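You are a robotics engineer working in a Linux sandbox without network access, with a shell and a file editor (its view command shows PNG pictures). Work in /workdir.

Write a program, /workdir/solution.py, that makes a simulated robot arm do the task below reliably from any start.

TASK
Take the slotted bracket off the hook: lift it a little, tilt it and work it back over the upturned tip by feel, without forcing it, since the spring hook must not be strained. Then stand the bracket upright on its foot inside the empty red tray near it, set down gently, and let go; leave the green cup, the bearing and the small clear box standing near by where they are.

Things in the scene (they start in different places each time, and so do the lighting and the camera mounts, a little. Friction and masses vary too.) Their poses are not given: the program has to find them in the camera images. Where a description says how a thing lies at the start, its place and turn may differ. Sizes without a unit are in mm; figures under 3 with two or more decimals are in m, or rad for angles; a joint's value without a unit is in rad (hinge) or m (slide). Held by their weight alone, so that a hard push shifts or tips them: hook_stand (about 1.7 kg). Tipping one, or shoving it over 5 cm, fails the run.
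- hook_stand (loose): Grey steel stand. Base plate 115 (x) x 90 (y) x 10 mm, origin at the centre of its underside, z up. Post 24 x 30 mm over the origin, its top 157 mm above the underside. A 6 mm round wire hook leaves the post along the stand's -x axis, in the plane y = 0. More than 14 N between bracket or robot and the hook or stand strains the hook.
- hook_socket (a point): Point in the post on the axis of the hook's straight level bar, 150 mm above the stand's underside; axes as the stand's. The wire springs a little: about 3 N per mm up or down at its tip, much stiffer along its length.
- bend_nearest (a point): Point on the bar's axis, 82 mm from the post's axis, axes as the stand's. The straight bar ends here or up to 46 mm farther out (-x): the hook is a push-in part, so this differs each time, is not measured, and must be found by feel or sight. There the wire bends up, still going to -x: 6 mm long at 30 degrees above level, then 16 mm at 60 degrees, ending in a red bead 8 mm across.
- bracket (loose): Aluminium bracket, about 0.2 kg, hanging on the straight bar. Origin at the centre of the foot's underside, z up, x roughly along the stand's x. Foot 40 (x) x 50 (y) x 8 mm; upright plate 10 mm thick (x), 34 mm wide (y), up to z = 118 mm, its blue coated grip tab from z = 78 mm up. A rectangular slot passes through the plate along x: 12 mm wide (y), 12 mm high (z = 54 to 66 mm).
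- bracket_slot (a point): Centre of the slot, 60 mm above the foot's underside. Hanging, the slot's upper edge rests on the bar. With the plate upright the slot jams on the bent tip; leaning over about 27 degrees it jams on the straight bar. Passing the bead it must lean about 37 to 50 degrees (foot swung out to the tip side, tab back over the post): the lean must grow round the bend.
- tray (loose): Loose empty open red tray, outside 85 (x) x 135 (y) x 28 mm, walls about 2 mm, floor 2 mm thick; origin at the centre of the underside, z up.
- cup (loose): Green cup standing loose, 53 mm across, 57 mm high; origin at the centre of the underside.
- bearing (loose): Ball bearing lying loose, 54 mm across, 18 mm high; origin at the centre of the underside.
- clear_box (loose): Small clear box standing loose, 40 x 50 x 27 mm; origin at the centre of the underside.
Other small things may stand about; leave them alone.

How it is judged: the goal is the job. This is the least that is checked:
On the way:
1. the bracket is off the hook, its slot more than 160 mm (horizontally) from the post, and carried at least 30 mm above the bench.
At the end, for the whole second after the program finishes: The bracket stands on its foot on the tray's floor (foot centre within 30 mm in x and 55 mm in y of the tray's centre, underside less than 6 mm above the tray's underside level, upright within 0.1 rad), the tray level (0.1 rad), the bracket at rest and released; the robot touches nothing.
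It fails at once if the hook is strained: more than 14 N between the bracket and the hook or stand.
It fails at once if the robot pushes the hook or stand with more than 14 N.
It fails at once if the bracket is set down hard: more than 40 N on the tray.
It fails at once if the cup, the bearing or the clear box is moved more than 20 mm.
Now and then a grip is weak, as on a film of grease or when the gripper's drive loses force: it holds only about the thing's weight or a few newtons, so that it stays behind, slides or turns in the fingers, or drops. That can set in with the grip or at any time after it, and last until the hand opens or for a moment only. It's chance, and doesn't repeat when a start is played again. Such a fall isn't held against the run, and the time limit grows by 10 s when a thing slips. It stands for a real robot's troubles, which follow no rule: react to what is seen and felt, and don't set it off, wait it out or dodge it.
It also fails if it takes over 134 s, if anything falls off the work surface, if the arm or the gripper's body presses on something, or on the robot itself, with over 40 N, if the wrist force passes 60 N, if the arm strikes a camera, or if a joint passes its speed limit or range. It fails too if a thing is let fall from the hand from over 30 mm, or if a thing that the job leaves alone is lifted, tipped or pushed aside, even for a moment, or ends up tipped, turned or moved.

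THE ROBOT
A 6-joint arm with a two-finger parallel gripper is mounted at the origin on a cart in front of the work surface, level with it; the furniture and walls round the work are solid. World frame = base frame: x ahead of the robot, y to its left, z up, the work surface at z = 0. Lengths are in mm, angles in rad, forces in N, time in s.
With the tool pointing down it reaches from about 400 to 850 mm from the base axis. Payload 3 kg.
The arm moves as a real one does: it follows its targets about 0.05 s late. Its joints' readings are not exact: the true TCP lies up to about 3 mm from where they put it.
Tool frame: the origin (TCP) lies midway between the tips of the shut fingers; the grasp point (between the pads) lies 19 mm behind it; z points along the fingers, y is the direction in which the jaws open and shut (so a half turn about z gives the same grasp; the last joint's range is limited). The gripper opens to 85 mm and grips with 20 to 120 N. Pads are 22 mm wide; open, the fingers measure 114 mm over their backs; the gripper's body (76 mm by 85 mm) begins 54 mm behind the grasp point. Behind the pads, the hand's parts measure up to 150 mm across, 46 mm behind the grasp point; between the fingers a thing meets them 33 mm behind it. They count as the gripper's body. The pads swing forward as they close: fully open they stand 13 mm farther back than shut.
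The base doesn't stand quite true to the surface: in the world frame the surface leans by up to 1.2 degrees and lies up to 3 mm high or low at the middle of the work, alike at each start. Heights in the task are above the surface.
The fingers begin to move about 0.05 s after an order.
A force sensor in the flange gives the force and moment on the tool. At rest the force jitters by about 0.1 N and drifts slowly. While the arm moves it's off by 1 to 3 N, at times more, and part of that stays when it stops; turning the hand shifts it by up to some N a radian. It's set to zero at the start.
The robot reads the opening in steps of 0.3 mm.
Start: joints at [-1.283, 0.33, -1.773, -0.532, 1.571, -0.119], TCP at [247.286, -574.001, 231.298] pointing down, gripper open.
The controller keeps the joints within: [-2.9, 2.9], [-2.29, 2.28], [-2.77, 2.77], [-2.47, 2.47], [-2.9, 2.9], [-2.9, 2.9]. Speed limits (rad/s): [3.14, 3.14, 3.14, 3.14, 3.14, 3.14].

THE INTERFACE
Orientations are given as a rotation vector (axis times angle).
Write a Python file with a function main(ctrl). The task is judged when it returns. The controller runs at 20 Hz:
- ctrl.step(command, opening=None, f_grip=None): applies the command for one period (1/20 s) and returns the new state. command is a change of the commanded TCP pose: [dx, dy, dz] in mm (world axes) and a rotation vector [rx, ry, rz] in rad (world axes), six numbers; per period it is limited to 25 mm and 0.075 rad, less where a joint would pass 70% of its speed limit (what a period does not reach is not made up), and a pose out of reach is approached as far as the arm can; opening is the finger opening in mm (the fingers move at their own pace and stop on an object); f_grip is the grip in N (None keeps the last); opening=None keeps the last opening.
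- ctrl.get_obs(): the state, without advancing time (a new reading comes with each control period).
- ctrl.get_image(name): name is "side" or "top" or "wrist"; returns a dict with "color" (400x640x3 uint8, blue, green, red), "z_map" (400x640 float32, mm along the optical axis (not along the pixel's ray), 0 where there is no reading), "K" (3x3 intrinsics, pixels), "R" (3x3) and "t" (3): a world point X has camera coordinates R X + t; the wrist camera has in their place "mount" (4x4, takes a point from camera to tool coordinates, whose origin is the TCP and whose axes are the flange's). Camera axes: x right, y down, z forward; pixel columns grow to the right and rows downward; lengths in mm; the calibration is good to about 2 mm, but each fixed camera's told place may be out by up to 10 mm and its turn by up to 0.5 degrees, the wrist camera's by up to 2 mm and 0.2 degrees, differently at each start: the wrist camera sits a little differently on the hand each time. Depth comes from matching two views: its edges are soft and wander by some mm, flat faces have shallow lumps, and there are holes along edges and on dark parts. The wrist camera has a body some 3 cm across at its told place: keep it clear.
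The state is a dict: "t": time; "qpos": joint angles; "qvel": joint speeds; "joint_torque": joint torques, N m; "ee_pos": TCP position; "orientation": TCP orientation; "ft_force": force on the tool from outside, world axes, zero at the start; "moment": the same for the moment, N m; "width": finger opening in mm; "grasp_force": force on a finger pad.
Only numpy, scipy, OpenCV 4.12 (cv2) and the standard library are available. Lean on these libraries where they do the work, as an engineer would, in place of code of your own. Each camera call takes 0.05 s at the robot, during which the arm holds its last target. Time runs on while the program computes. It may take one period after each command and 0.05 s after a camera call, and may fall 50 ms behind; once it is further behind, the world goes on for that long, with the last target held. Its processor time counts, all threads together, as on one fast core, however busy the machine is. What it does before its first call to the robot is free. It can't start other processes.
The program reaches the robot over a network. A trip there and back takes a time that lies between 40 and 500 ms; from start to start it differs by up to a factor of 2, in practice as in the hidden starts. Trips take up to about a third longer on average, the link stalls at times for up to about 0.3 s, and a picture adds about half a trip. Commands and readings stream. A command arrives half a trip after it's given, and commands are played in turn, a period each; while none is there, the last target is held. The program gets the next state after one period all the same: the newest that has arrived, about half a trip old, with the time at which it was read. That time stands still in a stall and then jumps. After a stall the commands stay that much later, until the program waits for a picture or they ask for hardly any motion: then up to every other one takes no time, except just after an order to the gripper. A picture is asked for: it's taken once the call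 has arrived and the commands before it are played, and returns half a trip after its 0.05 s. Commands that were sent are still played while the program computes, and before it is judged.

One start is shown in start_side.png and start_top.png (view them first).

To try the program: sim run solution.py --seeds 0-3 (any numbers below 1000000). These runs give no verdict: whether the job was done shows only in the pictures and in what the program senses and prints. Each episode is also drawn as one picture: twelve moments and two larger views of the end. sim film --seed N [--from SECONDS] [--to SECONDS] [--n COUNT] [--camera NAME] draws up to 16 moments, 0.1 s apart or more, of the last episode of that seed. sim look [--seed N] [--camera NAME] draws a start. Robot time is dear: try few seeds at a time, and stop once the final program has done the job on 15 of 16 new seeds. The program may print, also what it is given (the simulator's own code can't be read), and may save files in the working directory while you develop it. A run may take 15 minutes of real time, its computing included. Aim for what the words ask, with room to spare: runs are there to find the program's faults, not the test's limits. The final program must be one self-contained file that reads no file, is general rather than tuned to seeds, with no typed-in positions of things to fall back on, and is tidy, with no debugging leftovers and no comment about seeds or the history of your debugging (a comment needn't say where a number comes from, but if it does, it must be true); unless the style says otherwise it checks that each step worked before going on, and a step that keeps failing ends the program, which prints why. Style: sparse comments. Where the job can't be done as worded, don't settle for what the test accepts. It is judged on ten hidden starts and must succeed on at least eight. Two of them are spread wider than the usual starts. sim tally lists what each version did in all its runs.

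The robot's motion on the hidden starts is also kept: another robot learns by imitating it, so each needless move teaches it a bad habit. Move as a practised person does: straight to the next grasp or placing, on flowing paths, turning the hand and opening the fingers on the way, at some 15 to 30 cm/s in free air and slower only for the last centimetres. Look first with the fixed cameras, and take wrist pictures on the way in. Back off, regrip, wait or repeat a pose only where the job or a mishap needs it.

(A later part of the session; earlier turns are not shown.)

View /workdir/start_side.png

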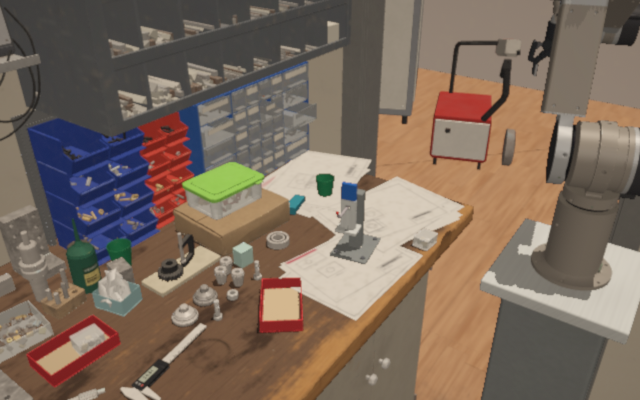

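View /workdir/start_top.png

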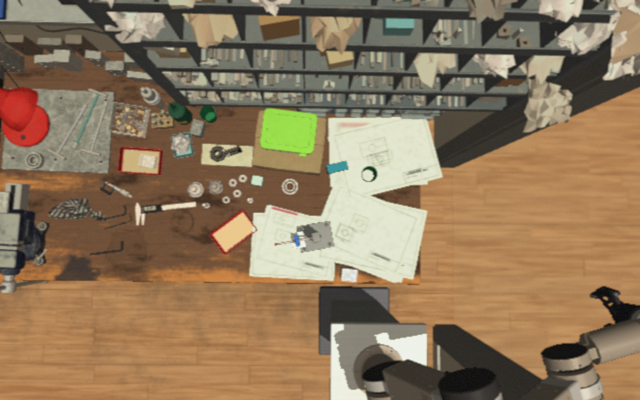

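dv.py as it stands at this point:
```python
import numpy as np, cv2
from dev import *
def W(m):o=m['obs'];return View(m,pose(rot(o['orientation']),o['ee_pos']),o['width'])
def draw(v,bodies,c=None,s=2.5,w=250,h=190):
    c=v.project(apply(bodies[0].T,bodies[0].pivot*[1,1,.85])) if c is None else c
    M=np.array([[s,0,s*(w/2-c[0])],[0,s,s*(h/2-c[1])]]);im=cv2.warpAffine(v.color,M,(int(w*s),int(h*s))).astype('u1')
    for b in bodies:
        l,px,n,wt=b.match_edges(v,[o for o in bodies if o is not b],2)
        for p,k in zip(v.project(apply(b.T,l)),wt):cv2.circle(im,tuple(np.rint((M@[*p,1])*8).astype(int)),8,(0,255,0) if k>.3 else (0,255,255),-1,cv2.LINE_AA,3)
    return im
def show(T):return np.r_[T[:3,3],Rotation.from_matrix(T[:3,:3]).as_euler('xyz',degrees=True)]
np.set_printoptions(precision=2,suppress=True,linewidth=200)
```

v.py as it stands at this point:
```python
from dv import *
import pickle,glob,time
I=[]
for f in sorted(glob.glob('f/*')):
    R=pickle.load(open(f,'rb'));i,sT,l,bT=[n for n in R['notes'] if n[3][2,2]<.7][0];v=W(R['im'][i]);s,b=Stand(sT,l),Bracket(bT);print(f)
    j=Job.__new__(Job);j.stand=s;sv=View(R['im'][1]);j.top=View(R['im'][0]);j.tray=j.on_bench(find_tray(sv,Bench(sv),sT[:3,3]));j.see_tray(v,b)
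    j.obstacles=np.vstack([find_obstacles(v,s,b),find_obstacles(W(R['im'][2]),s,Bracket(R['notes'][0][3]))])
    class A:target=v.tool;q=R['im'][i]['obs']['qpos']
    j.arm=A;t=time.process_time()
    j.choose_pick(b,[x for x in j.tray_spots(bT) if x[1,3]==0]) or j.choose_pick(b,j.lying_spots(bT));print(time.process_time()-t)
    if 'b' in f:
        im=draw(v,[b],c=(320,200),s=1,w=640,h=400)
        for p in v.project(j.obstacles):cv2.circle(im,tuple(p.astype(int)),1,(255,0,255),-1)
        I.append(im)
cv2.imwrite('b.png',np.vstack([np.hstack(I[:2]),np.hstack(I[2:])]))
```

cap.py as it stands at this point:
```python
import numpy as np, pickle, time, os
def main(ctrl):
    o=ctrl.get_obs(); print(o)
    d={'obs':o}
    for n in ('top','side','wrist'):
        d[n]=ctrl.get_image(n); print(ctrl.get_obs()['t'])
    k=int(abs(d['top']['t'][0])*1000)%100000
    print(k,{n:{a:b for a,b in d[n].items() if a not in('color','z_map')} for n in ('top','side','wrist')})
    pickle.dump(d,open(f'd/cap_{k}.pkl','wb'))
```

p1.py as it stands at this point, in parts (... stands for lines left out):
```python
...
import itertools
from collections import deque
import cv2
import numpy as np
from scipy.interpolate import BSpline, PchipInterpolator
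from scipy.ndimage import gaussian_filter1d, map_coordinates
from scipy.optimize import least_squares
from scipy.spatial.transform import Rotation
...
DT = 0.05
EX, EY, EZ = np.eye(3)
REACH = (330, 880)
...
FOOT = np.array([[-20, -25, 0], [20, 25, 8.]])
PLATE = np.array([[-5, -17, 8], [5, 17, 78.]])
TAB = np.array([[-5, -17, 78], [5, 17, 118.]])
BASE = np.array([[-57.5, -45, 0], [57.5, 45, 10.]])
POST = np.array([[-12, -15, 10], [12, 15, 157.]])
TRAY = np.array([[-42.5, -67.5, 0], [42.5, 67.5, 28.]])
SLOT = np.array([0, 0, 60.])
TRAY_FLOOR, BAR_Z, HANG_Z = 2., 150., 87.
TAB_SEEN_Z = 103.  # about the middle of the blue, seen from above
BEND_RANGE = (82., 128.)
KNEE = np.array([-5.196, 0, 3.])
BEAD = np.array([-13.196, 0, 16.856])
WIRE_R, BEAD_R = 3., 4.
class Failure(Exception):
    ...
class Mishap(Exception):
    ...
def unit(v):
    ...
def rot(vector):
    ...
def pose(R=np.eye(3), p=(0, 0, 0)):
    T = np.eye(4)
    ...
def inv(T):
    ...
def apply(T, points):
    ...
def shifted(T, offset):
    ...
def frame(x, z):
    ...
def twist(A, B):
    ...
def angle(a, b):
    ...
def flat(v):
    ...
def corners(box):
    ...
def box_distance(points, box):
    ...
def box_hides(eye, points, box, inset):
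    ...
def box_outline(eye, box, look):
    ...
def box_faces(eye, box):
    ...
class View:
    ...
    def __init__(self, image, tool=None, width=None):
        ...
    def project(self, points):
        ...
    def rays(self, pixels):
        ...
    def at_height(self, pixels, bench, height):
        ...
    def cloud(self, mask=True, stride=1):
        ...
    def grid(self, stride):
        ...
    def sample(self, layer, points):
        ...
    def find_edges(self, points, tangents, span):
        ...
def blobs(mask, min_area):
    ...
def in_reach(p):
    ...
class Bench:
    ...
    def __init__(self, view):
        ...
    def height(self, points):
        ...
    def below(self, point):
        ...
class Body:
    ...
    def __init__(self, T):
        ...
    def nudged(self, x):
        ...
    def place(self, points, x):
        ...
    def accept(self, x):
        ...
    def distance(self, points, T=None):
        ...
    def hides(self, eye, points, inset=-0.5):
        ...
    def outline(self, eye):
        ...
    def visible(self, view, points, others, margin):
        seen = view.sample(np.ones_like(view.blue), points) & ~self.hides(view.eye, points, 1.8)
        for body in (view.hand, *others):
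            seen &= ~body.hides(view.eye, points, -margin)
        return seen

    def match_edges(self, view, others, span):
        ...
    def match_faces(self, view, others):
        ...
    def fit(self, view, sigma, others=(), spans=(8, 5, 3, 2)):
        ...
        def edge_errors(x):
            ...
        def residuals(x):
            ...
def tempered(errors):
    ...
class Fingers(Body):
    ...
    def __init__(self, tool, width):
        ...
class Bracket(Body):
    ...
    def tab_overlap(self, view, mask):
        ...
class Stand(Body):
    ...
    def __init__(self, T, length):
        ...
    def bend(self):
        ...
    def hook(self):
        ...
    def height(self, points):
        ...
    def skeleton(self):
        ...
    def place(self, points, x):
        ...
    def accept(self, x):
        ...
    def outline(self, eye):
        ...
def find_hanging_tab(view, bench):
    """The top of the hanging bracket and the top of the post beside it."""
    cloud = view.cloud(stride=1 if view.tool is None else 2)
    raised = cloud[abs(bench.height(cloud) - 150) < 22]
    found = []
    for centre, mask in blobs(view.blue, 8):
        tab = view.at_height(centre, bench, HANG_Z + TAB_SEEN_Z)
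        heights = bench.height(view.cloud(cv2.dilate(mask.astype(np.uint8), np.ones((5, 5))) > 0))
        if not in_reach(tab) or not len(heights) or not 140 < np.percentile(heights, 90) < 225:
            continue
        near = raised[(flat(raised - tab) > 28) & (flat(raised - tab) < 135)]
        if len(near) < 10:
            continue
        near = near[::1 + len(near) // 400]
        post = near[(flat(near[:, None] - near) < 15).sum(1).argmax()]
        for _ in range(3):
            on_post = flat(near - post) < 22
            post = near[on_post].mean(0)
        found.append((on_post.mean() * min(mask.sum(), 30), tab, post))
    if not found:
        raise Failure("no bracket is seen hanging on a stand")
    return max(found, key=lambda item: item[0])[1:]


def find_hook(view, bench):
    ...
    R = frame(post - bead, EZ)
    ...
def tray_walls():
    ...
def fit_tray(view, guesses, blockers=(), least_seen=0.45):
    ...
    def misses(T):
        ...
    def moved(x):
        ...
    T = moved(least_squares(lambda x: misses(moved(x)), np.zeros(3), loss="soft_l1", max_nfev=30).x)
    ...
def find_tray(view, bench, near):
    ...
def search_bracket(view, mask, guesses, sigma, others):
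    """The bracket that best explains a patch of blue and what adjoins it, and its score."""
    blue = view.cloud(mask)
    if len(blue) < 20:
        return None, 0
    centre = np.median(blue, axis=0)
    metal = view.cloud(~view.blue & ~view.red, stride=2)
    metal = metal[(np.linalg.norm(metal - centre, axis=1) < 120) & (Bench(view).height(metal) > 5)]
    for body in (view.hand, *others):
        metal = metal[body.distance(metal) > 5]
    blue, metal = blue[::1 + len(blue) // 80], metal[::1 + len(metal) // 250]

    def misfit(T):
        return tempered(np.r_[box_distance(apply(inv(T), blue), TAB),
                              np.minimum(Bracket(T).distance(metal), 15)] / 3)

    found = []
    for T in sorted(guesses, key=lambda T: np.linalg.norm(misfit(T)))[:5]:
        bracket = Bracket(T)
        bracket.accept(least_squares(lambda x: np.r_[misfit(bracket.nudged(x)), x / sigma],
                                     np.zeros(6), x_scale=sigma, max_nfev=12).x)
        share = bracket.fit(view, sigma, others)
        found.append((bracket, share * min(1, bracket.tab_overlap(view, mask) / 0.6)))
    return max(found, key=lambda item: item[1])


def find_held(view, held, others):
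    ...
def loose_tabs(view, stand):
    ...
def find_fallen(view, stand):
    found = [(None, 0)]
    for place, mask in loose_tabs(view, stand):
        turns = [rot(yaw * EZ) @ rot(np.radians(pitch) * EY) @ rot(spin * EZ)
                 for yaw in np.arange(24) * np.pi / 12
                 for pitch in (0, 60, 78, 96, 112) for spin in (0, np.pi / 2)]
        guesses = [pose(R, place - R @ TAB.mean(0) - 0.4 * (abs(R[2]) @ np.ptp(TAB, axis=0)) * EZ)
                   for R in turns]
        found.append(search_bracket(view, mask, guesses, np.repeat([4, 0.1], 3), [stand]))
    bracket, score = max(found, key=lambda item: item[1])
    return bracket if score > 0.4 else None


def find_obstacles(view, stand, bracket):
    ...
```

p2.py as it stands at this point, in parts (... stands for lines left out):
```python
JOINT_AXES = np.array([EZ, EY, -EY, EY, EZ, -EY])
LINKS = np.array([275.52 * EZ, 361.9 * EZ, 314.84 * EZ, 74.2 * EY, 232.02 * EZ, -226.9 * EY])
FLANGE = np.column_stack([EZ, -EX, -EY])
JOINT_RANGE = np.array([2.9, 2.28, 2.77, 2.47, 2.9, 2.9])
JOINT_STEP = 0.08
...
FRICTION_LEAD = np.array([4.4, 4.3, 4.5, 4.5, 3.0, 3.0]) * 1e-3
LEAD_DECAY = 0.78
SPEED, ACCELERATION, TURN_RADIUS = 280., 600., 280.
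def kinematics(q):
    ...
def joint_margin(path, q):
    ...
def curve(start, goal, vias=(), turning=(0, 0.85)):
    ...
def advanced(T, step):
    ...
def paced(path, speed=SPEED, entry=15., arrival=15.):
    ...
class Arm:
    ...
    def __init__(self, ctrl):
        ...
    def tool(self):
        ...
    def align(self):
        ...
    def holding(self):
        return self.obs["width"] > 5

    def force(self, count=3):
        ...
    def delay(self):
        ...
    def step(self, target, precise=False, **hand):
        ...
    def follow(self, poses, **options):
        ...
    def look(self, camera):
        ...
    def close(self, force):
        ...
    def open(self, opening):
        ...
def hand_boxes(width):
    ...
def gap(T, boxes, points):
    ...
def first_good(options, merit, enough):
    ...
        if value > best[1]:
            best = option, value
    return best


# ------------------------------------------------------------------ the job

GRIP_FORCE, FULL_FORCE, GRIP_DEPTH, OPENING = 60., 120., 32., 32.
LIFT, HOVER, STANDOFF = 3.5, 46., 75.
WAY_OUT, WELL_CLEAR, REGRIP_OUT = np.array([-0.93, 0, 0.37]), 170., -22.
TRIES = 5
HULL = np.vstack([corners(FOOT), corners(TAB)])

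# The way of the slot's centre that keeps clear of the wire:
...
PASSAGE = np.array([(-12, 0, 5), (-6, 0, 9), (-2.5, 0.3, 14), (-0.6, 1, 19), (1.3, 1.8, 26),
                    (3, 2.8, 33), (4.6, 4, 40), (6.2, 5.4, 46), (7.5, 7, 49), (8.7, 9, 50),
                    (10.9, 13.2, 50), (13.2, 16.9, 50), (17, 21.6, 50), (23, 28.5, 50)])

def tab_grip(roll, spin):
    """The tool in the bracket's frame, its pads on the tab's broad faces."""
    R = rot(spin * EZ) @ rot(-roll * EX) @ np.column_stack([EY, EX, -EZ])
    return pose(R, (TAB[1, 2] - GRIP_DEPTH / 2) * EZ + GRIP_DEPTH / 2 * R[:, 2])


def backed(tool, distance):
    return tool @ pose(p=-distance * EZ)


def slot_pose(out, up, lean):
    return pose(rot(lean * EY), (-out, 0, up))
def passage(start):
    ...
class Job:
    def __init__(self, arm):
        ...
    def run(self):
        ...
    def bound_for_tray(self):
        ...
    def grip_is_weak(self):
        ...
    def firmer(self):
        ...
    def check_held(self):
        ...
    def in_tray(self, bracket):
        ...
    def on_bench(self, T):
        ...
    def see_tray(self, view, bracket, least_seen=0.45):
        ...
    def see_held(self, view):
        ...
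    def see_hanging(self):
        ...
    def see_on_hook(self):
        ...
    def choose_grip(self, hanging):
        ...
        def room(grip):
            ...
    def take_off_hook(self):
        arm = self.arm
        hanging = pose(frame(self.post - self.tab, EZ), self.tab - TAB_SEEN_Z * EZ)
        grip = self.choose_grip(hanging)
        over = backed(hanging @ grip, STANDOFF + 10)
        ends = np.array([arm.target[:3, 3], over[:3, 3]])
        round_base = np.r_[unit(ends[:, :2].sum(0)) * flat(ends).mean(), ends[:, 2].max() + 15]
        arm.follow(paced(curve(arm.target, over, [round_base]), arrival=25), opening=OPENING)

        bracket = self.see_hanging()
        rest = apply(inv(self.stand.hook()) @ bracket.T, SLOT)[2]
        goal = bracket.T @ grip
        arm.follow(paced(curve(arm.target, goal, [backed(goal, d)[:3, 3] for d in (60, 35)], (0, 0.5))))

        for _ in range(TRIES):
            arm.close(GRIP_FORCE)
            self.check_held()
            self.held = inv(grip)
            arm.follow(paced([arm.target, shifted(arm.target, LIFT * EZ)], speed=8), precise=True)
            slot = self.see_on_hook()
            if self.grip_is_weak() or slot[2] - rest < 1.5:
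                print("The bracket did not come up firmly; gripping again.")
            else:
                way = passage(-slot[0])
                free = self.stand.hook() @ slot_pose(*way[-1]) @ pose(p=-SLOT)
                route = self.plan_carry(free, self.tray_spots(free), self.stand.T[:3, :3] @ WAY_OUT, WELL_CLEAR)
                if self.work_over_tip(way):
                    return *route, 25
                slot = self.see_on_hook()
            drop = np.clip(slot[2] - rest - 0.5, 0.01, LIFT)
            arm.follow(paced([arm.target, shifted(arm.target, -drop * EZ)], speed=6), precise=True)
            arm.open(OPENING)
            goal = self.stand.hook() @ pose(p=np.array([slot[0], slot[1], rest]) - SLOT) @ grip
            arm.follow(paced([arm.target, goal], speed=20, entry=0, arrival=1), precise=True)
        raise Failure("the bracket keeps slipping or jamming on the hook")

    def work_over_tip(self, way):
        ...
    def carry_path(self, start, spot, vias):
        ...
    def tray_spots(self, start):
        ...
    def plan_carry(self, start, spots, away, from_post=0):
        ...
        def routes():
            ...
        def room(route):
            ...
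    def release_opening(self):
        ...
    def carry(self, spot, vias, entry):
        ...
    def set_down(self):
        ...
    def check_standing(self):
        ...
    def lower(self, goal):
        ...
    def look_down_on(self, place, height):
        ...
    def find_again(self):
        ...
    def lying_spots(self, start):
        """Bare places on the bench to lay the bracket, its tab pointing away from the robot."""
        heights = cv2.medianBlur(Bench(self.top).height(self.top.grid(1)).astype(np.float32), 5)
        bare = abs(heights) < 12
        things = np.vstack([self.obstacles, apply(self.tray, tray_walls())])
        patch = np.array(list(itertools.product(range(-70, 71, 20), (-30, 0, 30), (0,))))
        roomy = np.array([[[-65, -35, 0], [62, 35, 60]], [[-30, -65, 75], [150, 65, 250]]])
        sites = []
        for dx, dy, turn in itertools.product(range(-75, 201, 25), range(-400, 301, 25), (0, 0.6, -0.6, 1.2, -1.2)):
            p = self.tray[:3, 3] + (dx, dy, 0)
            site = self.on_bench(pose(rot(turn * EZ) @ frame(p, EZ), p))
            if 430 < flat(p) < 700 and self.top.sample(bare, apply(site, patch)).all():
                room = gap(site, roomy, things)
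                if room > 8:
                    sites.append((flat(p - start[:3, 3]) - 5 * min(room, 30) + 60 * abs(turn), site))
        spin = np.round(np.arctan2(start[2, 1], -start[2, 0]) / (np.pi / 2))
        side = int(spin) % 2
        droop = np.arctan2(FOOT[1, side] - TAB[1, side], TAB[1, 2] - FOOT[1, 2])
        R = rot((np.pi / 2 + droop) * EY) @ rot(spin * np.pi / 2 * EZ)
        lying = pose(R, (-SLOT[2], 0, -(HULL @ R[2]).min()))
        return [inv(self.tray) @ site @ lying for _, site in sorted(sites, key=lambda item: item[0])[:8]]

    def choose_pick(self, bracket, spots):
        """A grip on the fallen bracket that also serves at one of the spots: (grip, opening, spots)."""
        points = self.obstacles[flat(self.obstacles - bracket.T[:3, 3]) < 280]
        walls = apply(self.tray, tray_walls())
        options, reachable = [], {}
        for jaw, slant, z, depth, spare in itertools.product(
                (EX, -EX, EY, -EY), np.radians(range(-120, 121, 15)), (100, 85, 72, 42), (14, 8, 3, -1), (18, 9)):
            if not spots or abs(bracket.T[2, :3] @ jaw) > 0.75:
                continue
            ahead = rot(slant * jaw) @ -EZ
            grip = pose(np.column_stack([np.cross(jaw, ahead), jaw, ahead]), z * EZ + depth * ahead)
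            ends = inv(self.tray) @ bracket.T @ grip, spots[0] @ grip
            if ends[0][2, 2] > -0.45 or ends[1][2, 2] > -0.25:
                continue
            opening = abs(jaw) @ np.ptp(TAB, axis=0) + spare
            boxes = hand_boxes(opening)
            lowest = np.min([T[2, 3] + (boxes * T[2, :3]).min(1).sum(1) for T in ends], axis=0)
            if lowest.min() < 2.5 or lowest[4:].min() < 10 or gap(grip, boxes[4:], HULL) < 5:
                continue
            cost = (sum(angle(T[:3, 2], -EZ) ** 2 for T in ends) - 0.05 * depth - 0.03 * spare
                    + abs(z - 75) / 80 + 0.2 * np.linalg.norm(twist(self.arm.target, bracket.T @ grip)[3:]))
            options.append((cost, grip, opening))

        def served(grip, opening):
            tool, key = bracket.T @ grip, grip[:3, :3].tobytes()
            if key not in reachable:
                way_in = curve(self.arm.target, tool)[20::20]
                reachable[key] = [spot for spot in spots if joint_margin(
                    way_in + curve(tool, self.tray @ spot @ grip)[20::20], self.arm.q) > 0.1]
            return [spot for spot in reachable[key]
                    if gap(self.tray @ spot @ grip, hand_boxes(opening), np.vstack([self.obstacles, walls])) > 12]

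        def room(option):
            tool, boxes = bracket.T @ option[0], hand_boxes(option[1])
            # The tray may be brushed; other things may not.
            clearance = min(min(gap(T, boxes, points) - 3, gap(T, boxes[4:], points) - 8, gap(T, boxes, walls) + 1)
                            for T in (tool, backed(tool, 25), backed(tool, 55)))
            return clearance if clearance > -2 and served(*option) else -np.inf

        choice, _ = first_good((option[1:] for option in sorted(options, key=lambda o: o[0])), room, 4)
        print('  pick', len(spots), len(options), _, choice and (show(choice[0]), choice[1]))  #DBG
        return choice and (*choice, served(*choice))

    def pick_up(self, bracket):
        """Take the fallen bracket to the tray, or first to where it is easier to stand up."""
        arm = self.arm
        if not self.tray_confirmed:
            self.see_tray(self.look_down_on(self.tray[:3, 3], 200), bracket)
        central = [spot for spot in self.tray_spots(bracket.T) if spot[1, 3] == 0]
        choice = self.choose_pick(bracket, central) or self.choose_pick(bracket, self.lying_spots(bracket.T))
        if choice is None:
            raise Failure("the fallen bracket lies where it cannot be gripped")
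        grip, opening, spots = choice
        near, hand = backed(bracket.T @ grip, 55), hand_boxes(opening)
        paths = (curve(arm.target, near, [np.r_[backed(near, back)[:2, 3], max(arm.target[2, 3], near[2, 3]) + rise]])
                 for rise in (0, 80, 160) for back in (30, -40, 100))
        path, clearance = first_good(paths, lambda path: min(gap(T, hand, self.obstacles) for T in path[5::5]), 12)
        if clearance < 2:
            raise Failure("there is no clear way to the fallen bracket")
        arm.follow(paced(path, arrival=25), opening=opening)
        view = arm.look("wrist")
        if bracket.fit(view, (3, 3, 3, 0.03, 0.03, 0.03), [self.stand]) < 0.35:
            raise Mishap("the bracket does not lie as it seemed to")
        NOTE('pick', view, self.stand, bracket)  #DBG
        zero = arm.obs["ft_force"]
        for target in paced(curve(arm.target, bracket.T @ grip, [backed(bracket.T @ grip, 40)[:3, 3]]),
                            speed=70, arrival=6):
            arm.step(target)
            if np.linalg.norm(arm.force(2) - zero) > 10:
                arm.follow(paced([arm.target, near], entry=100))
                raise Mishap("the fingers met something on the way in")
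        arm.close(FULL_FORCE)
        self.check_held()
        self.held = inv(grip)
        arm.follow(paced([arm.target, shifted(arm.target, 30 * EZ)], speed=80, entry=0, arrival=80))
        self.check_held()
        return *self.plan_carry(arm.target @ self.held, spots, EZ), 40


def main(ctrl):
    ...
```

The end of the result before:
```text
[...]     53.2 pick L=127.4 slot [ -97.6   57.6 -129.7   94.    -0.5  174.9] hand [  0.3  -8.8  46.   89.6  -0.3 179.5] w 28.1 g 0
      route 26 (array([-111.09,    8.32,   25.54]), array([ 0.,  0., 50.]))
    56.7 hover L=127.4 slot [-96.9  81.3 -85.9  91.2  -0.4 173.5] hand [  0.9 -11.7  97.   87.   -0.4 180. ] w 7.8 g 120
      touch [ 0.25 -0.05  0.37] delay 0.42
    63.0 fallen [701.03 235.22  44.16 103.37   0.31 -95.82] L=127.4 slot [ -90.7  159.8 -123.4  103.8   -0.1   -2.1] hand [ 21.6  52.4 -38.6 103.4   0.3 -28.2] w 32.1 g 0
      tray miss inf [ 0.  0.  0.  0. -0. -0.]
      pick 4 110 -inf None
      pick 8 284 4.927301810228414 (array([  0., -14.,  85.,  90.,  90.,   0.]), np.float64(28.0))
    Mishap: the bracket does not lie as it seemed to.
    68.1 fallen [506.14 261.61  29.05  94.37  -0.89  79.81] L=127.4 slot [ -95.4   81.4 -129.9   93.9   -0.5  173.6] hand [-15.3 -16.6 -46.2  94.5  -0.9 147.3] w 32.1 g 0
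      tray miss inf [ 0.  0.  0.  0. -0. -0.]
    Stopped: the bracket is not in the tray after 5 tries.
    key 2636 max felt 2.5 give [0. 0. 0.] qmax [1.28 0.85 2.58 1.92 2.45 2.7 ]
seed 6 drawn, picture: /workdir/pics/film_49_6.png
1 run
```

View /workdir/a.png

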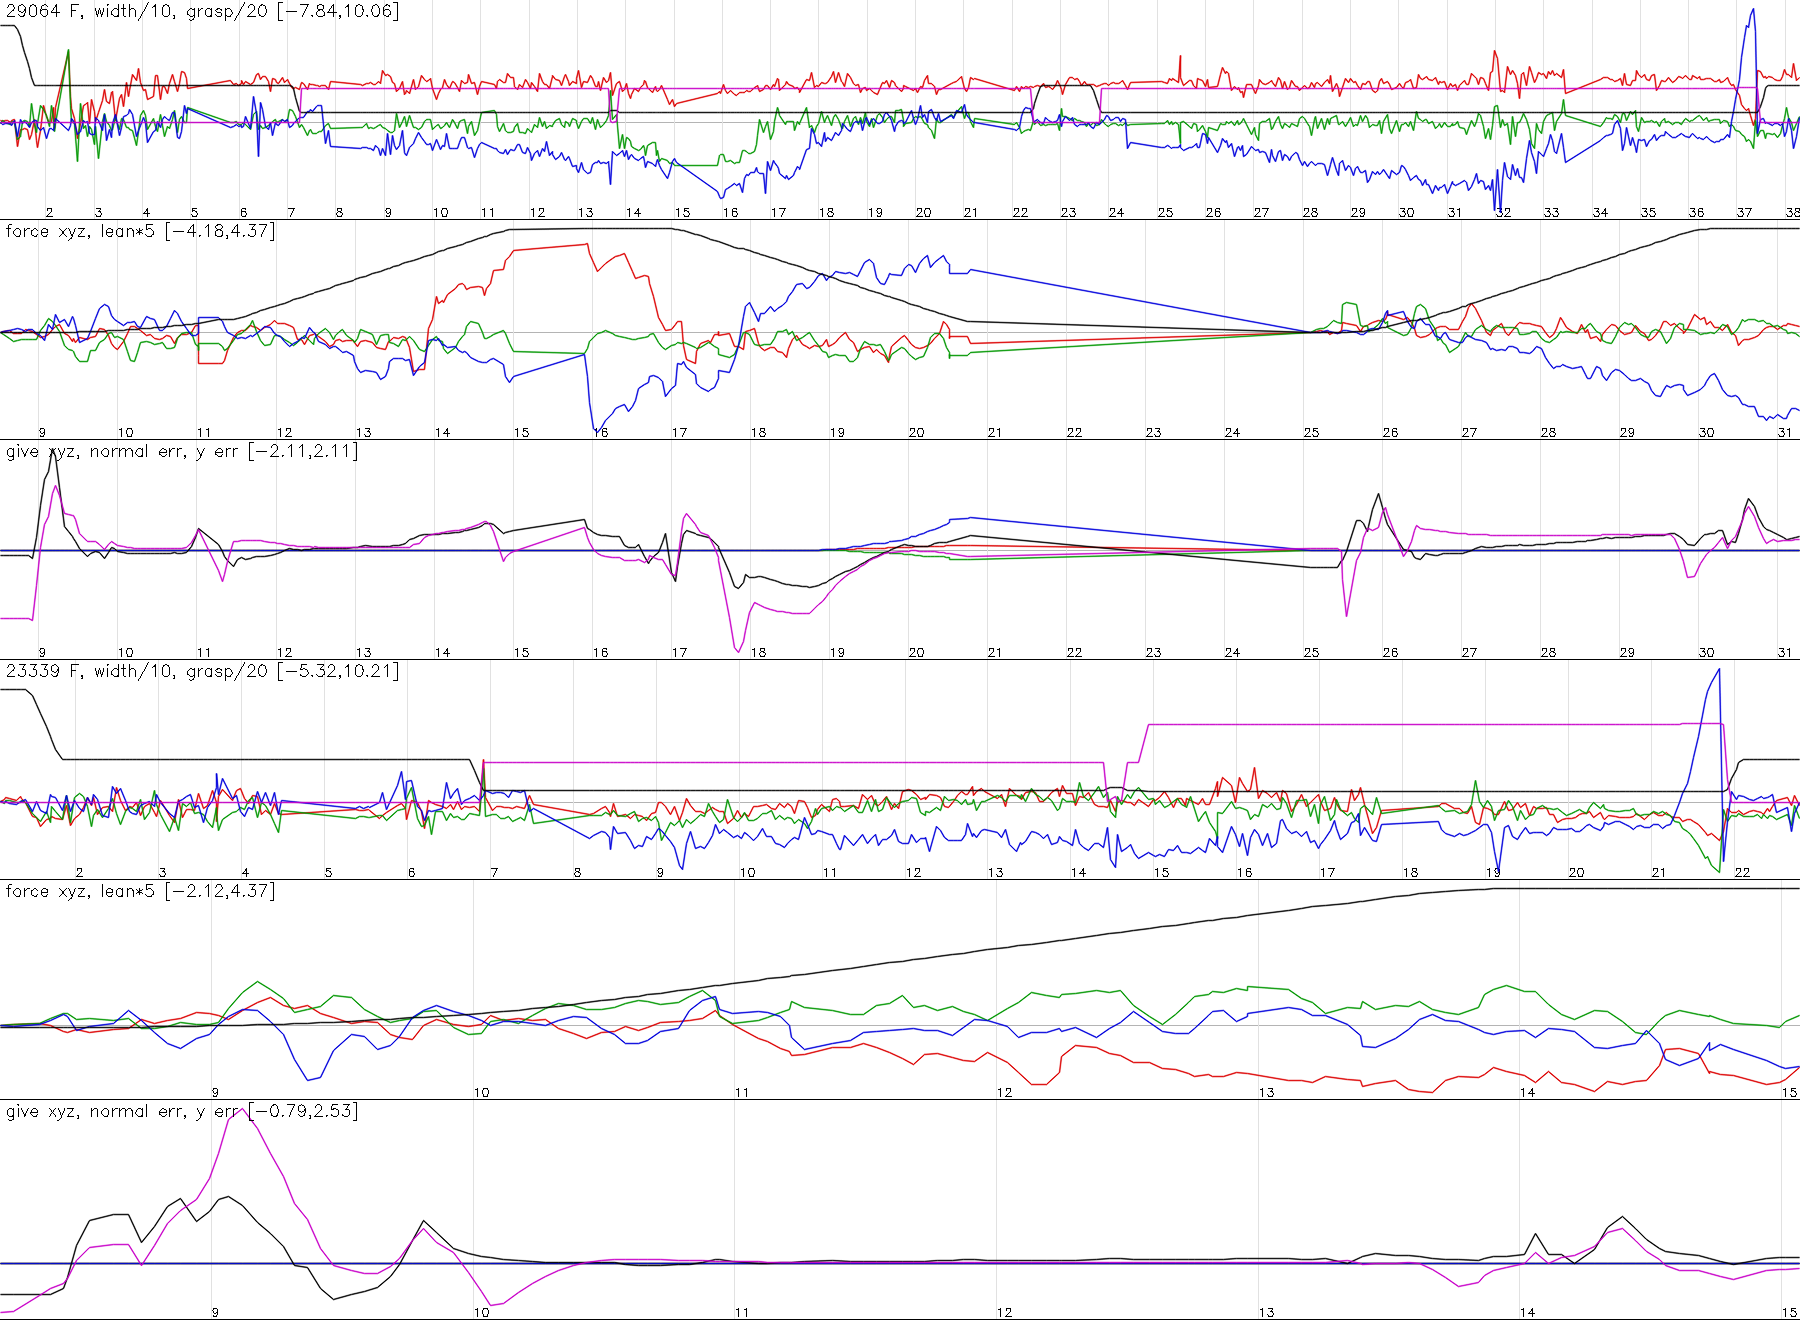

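```bash
cd /workdir; cat > v.py <<'E'
from dv import *
import pickle
O=pickle.load(open('d/r_30163.pkl','rb'))['obs']
for o in O:
    if np.linalg.norm(o['ft_force'])>12:print(round(o['t'],2),o['ft_force'],o['width'],round(o['grasp_force']),o['ee_pos'])
R=pickle.load(open('d/r_2636.pkl','rb'))
i,sT,l,bT=R['notes'][5];v=W(R['im'][i]);s,b=Stand(sT,l),Bracket(bT);print(show(bT))
ob=find_obstacles(v,s,b);q=R['im'][i]['obs']['qpos']
j=Job.__new__(Job);j.stand=s;sv=View(R['im'][1]);j.tray=j.on_bench(find_tray(sv,Bench(sv),sT[:3,3]));j.see_tray(v,b)
for jaw in(EX,-EX):
      for sl in(-75,-60,-45,45,60,75):
        a=rot(np.radians(sl)*jaw)@-EZ;G=[pose(np.c_[np.cross(jaw,a),jaw,a],z*EZ+3*a) for z in(100,85,72,42)];T=[bT@g for g in G]
        if T[0][2,2]>-.45:continue
        bx=hand_boxes(28);w=curve(v.tool,T[1])[15::15]
        print(jaw,sl,np.array([gap(t,bx,ob) for t in T]).round(),'%.2f'%joint_margin(w,q),np.array([joint_margin(w+curve(T[0],j.tray@pose(rot(n*np.pi/4*EZ))@G[0])[15::15],q) for n in range(8)]),np.array([gap(j.tray@pose(rot(n*np.pi/2*EZ))@G[0],bx,ob) for n in range(4)]).round())
i,sT,l,bT=R['notes'][11];v=W(R['im'][i]);cv2.imwrite('b.png',draw(v,[Bracket(bT)],c=(320,200),s=1.5,w=640,h=400))
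E
python3 v.py; cp d/r_2636.pkl d/loop.pkl
```

View /workdir/b.png

```text
27.82 [-4.06 -4.72 13.3 ] 30.576 75 [577.25 338.62  14.99]
40.3 [-1.67 -0.39 14.1 ] 32.76 39 [462.81 157.43  14.69]
40.33 [-2.35  2.12 35.21] 30.576 119 [463.04 157.47  14.81]
40.37 [-6.31  0.99 35.55] 30.576 117 [463.08 157.48  14.78]
40.43 [-5.97  1.13 35.11] 30.576 117 [463.08 157.48  14.78]
[459.46 260.59  30.52  94.81  -0.76  81.38]
  tray miss 0.04 [ 0.32 -9.05 -0.08  0.   -0.    0.  ]
[1. 0. 0.] -75 [24. 29. 29. 33.] 0.13 [-0.69 -2.29 -3.14  -inf  -inf  0.13 -0.19 -0.66] [14. 16. 34. 72.]
[1. 0. 0.] -60 [ 4. 17. 25. 26.] 0.06 [-0.69 -1.98 -2.91  0.06  0.06  0.06  0.06 -0.52] [46. 38. 48. 85.]
[1. 0. 0.] -45 [-19.  -9.   1.  19.] -0.02 [-0.78 -1.83 -2.71 -0.02 -0.02 -0.02 -0.02 -0.25] [66. 34. 53. 93.]
[-1. -0. -0.] 45 [-19. -18. -22. -19.] 0.75 [-0.24  0.36  0.43 -0.4   0.04  0.61  0.28 -0.25] [66. 34. 75. 93.]
[-1. -0. -0.] 60 [ 3. -4. -5. -3.] 0.73 [-0.53  0.28  0.23 -0.34 -0.05  0.4   0.08 -0.52] [64. 38. 64. 85.]
[-1. -0. -0.] 75 [24. 24. 25. 26.] 0.64 [-0.69  0.04 -0.    -inf  -inf  0.11 -0.19 -0.66] [47. 36. 53. 72.]
```

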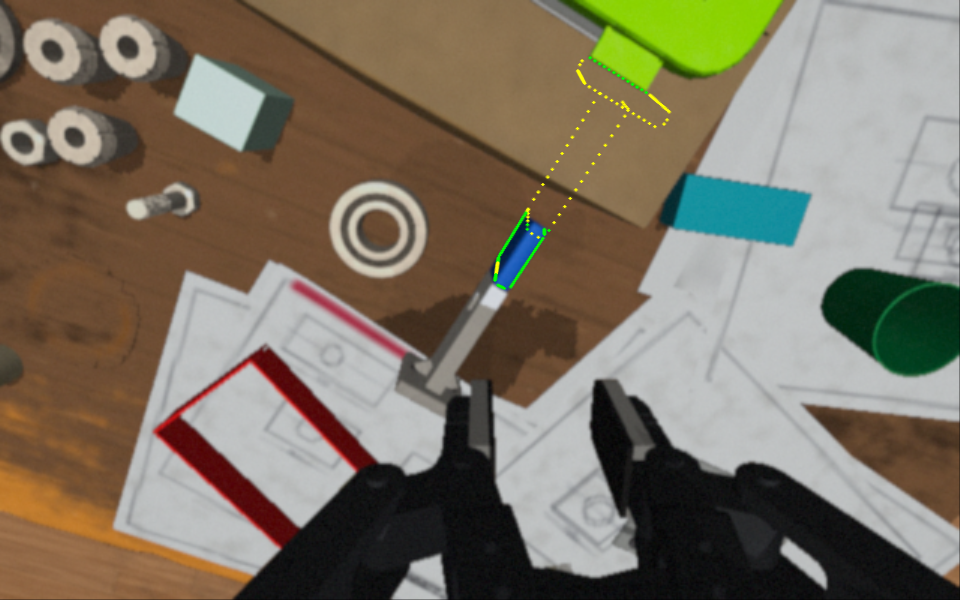

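```bash
cd /workdir; python3 - <<'E'
def rep(a,b):
    global s
    assert a in s,a
    s=s.replace(a,b)
s=open('p1.py').read()
rep('''    found = []
    for T in sorted(guesses, key=lambda T: np.linalg.norm(misfit(T)))[:5]:''','''    def rank(T):
        spine = apply(T, np.linspace(4 * EZ, 76 * EZ, 10))
        depths = view.sample(view.depth, spine)
        errors = np.where(depths > 0, abs(apply(view.P, spine)[:, 2] - 8 - depths), 10)
        return (misfit(T) ** 2).mean() + np.clip(errors, 8, 25).mean() / 15

    found = []
    for T in sorted(guesses, key=rank)[:6]:''')
rep('''    for body in (view.hand, *others):
        metal =''','''    metal = metal[metal[:, 2] < centre[2] + 45]
    for body in (view.hand, *others):
        metal =''')
rep("score > 0.4 else","score > 0.5 else")
open('p1.py','w').write(s)
s=open('p2.py').read()
rep("60., 120., 32.","60., 100., 32.");rep('["width"] > 5','["width"] > 4')
rep("arm.close(FULL_FORCE)","arm.close(GRIP_FORCE)")
rep("speed=80, entry=0, arrival=80))\n","speed=80, entry=0, arrival=80))\n        arm.step(arm.target, f_grip=FULL_FORCE)\n")
a=s.index("        spin = np.round");b=s.index("        return [inv(self.tray) @ site")
blk=s[a:b];s=s[:a]+s[b:]
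rep('''        roomy = np.array([[[-65, -35, 0], [62, 35, 60]], [[-30, -65, 75], [150, 65, 250]]])
''',blk+'''        regrips = [lying @ side_grip(sign * (EY, EX)[side], unit(R.T @ (-1, 0, -1.5)), 72, 5) for sign in (1, -1)]
        footprint, hand = np.array([[[-65, -35, 0], [62, 35, 200]]]), hand_boxes(OPENING)
''')
rep('''                room = gap(site, roomy, things)
                if room > 8:
                    sites.append((flat(p - start[:3, 3]) - 5 * min(room, 30) + 60 * abs(turn), site))
''','''                room = gap(site, footprint, things)
                if room > 8:
                    room = min(room, 20, *(gap(site @ grip, hand, things) for grip in regrips))
                    sites.append((flat(p - start[:3, 3]) - 20 * room + 60 * abs(turn), site))
''')
rep("def backed(",'''def side_grip(jaw, ahead, z, depth):
    """The tool in the bracket's frame, reaching a given depth past the plate's axis at z."""
    return pose(np.column_stack([np.cross(jaw, ahead), jaw, ahead]), z * EZ + depth * ahead)


def backed(''')
rep('''            ahead = rot(slant * jaw) @ -EZ
            grip = pose(np.column_stack([np.cross(jaw, ahead), jaw, ahead]), z * EZ + depth * ahead)
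''','''            grip = side_grip(jaw, rot(slant * jaw) @ -EZ, z, depth)
''')
rep("self.arm.q) > 0.1]","self.arm.q) > 0.07]")
open('p2.py','w').write(s)
E
cat p1.py p2.py p3.py > dev.py; cat dev.py p4.py > devdrop.py
sim run cap.py --seeds 100-139 >/dev/null
cat > v.py <<'E'
from dv import *
import pickle,glob
for f in sorted(glob.glob('f/*'))+['d/loop.pkl']:
    R=pickle.load(open(f,'rb'));i,sT,l,bT=R['notes'][11] if 'loop' in f else [n for n in R['notes'] if n[3][2,2]<.7][0];b=find_fallen(W(R['im'][i]),Stand(sT,l));print(f,b and b.T[:3,3]-bT[:3,3])
I=[]
for f in sorted(glob.glob('d/cap_*')):
    d=pickle.load(open(f,'rb'));t,s=View(d['top']),View(d['side'])
    try:
        tab,post=find_hanging_tab(t,Bench(t));T=find_tray(s,Bench(s),post)
        j=Job.__new__(Job)
        class A:q=d['obs']['qpos'];target=kinematics(q)[0]
        j.arm=A;g=j.choose_grip(pose(frame(post-tab,EZ),tab-103*EZ))
        print(post.round(),int(flat(post-tab)),int(np.degrees(np.arctan2(*(post-tab)[1::-1]))),T[:2,3].round(),'%.2f'%fit_tray(s,[T])[1],g[:3,2])
        im=d['top']['color'].copy()
        for p in t.project(np.vstack([tab,post,apply(T,corners(TRAY)[1::2])])):cv2.circle(im,tuple(np.rint(p).astype(int)),1,(0,255,0),-1)
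        I.append(im[140:300,210:450])
    except Failure as e:print(f,e);I.append(d['top']['color'][140:300,210:450]//2)
cv2.imwrite('b.png',np.vstack([np.hstack(I[i:i+8]) for i in range(0,len(I)-7,8)]))
E
OMP_NUM_THREADS=1 python3 v.py;  sim run devdrop.py --seeds 6-7 | cut -c1-150 | grep -v -e printed -e 'on hook' -e ' hang ' -e 'tray miss'
```

View /workdir/b.png

```text
f/2636.pkl [-0. -0.  0.]
f/30163.pkl [-0.01 -0.   -0.06]
f/36115.pkl [-0.02  0.    0.01]
f/37027.pkl [ 0.  0. -0.]
f/38343.pkl [ 0.01  0.   -0.01]
f/45037.pkl [0.   0.   0.04]
f/b2636.pkl [1.5  1.07 0.27]
f/b30163.pkl [ 2.35 -1.84  0.06]
f/b38343.pkl [0.03 0.   0.05]
f/b45037.pkl [-0.01  0.01  0.01]
d/loop.pkl [-194.     27.46  -14.38]
[559.  68. 145.] 59 -109 [368. 421.] 0.10 [ 0.  0. -1.]
[502.  72. 153.] 53 -102 [432. 386.] 0.21 [ 0.  0. -1.]
[455. 111. 150.] 58 -74 [454. 265.] 0.09 [ 0.   -0.2  -0.98]
[466.  84. 147.] 57 -115 [482. 309.] 0.15 [ 0.  0. -1.]
[445. 243. 149.] 45 -64 [389. 398.] 0.09 [ 0.   -0.39 -0.92]
[479.  71. 147.] 49 -75 [502. 338.] 0.09 [ 0.  0. -1.]
[547.  -9. 148.] 48 -116 [421. 220.] 0.16 [ 0.  0. -1.]
[456.  97. 146.] 46 -122 [473. 338.] 0.07 [ 0.   -0.2  -0.98]
[469.   5. 151.] 50 -131 [431. 272.] 0.15 [ 0.   -0.2  -0.98]
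[592.  45. 150.] 57 -125 [376. 294.] 0.26 [ 0.  0. -1.]
[415. 106. 143.] 44 -105 [512. 260.] 0.11 [ 0.   -0.2  -0.98]
[425. 137. 153.] 51 -107 [506. 316.] 0.13 [ 0.   -0.2  -0.98]
[490. 170. 153.] 50 -85 [371. 348.] 0.36 [ 0.   -0.2  -0.98]
[435.  53. 142.] 53 -87 [376. 275.] 0.37 [ 0.   -0.2  -0.98]
[567.  11. 151.] 48 -107 [493. 315.] 0.16 [ 0.  0. -1.]
[531. 133. 150.] 52 -108 [362. 355.] 0.34 [ 0.  0. -1.]
[596. -30. 144.] 51 -87 [505. 353.] 0.17 [ 0.  0. -1.]
[444.  38. 153.] 57 -117 [499. 235.] 0.38 [ 0.   -0.2  -0.98]
[521. -31. 148.] 61 -108 [387. 240.] 0.21 [ 0.  0. -1.]
[573.  17. 150.] 58 -131 [504. 268.] 0.74 [ 0.  0. -1.]
[426.  90. 156.] 56 -111 [420. 387.] 0.23 [ 0.   -0.2  -0.98]
[481. 139. 146.] 54 -104 [418. 300.] 0.11 [ 0.  0. -1.]
[539. 122. 162.] 54 -96 [464. 367.] 0.07 [ 0.  0. -1.]
[454.   6. 155.] 52 -105 [377. 354.] 0.21 [ 0.  0. -1.]
d/cap_44022.pkl no bracket is seen hanging on a stand
[431.  50. 141.] 51 -98 [400. 305.] 0.53 [ 0.   -0.2  -0.98]
[410. 148. 149.] 46 -94 [428. 310.] 0.08 [ 0.   -0.39 -0.92]
[467. 119. 145.] 60 -102 [430. 409.] 0.05 [ 0.  0. -1.]
[559. 106. 152.] 47 -108 [364. 449.] 0.13 [ 0.  0. -1.]
[447. 205. 150.] 49 -88 [383. 407.] 0.15 [ 0.   -0.39 -0.92]
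[498.  91. 151.] 56 -89 [383. 396.] 0.39 [ 0.  0. -1.]
[551. 108. 156.] 52 -118 [543. 313.] 0.04 [ 0.  0. -1.]
[537. 102. 144.] 56 -89 [378. 397.] 0.18 [ 0.  0. -1.]
[486. 171. 150.] 61 -94 [434. 382.] 0.39 [ 0.   -0.2  -0.98]
[490. 120. 149.] 57 -67 [442. 369.] 0.08 [ 0.   -0.2  -0.98]
[469.  70. 143.] 51 -95 [440. 454.] 0.07 [ 0.  0. -1.]
[536. -32. 149.] 54 -143 [473. 265.] 0.20 [ 0.  0. -1.]
[498. 133. 142.] 57 -111 [380. 481.] 0.03 [ 0.  0. -1.]
[494. -76. 149.] 51 -90 [502. 282.] 0.08 [ 0.  0. -1.]
[452.  46. 151.] 46 -123 [494. 309.] 0.10 [ 0.   -0.2  -0.98]
seed 6: ran (52.61 s, 2.54 s of it while the program computed)
  peaks (forces smoothed over 0.04 s; joint_speed as a share of its limit): {'wrist_N': 33.19, 'joint_speed': 0.46}
    /workdir/devdrop.py:1220: UserWarning: Gimbal lock detected. Setting third angle to zero since it is not possible to uniquely determine all angles
      choice = self.choose_pick(bracket, central) or self.choose_pick(bracket, self.lying_spots(bracket.T))
      route 21 (array([0., 0., 2.]), array([ 3.18, 46.24, 18.87]))
    INJECT 3
    Mishap: the bracket is not in the fingers.
    19.2 fallen [468.92 224.04  29.33  94.25  -2.16 -51.13] L=127.4 slot [ -21.5  -56.6 -130.    94.3   -2.8   42.6] hand [ -0.8  58.4 -46.4  94.3  -2
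      pick 4 114 -inf None
      pick 8 284 5.6497631220426 (array([  0., -14.,  72.,  90.,  90.,   0.]), np.float64(28.0))
    21.9 pick L=127.4 slot [ -23.9  -56.7 -130.8   94.5   -5.8   42.8] hand [-3.5 13.6 43.7 90.2 -2.9  0.5] w 28.1 g 0
      route 14 (array([-90.37,  20.82,  25.6 ]), array([  0.,   0., 190.]))
    28.8 hover L=127.4 slot [-97.5  59.4 -79.8  94.6   0.  174.6] hand [  0.8  12.7 102.5  90.5   0.    0.3] w 8.7 g 101
      touch [-0.04 -0.07 -0.05] delay 0.42
    37.3 fallen [482.45 261.82  30.18  94.98  -0.73  80.5 ] L=127.4 slot [ -94.8   57.8 -129.6   94.5   -0.3  174.3] hand [-15.7 -14.5 -44.9  95.1  -0
      pick 4 116 17.99849416640626 (array([  0. ,  -2.6,  40.5, 180. ,  60. ,  90. ]), np.float64(28.0))
    41.6 pick L=127.4 slot [ -98.1   59.1 -131.1   93.5    0.3  174.6] hand [  4.1 -16.7  40.9  59.1   0.8   0.1] w 28.1 g 0
      route 21 (array([0., 0., 2.]), array([ 0.,  0., 50.]))
    47.9 hover L=127.4 slot [-164.3  -69.7  -40.7    3.3    0.1   63. ] hand [  0.8 -15.2  99.5  63.1  -0.    0.2] w 8.1 g 102
      touch [0.82 0.89 5.15] delay 0.43
    51.1 end 0.58 [ -0.3   -2.09   3.23  -1.52  -0.3  178.92] L=127.4 slot [-170.   -67.   -86.9   -1.5   -0.4   61.1] hand [  0.1 -10.3  33.9  61.3  
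    The bracket stands in the tray.
    key 2636 max felt 2.5 give [0. 0. 0.] qmax [1.28 1.19 2.59 1.93 2.45 2.83]
seed 7: ran (32.14 s, 0.78 s of it while the program computed)
  peaks (forces smoothed over 0.04 s; joint_speed as a share of its limit): {'wrist_N': 16.55, 'joint_speed': 0.51}
      route 19 (array([0., 0., 2.]), array([ 5.45, 46.08, 18.74]))
      check 14.2 out 11 [-0.03 -0.02 -0.48]
    INJECT 10
    Mishap: the bracket is not in the fingers.
    18.7 fallen [504.37 308.11  25.65  76.6    0.02 -99.5 ] L=93.5 slot [-105.1 -126.9 -114.5   77.2   -0.2   -3. ] hand [ 35.8  39.4 -60.7  76.6  -0.
      pick 4 176 4.631335161922664 (array([  0.  , -12.12,  65.  , 180.  ,  60.  ,  90.  ]), np.float64(28.0))
    21.3 pick L=93.5 slot [-107.  -124.4 -111.7   77.3    0.3   -3. ] hand [-3.5 13.9 41.5 60.2  0.6 -0.1] w 28.1 g 0
      route 21 (array([0., 0., 2.]), array([ 0.,  0., 50.]))
    26.7 hover L=93.5 slot [ -74.8 -191.8  -41.2   -1.4    0.    27.6] hand [-0.  10.1 94.6 58.6  0.3 -0.1] w 8.7 g 100
      touch [0.24 0.1  1.88] delay 0.43
    30.7 end 0.69 [  0.3   -1.42   3.54  -0.48   0.3  -90.33] L=93.5 slot [ -75.  -189.7  -87.1   -0.6    0.3   27.8] hand [ 3.2 11.3 30.1 58.1  0.9 -
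    The bracket stands in the tray.
    key 8129 max felt 3.3 give [0. 0. 0.] qmax [1.28 0.86 2.38 1.81 2.45 0.74]
seed 6 drawn, picture: /workdir/pics/film_91_6.png
seed 7 drawn, picture: /workdir/pics/film_91_7.png
2 run
```

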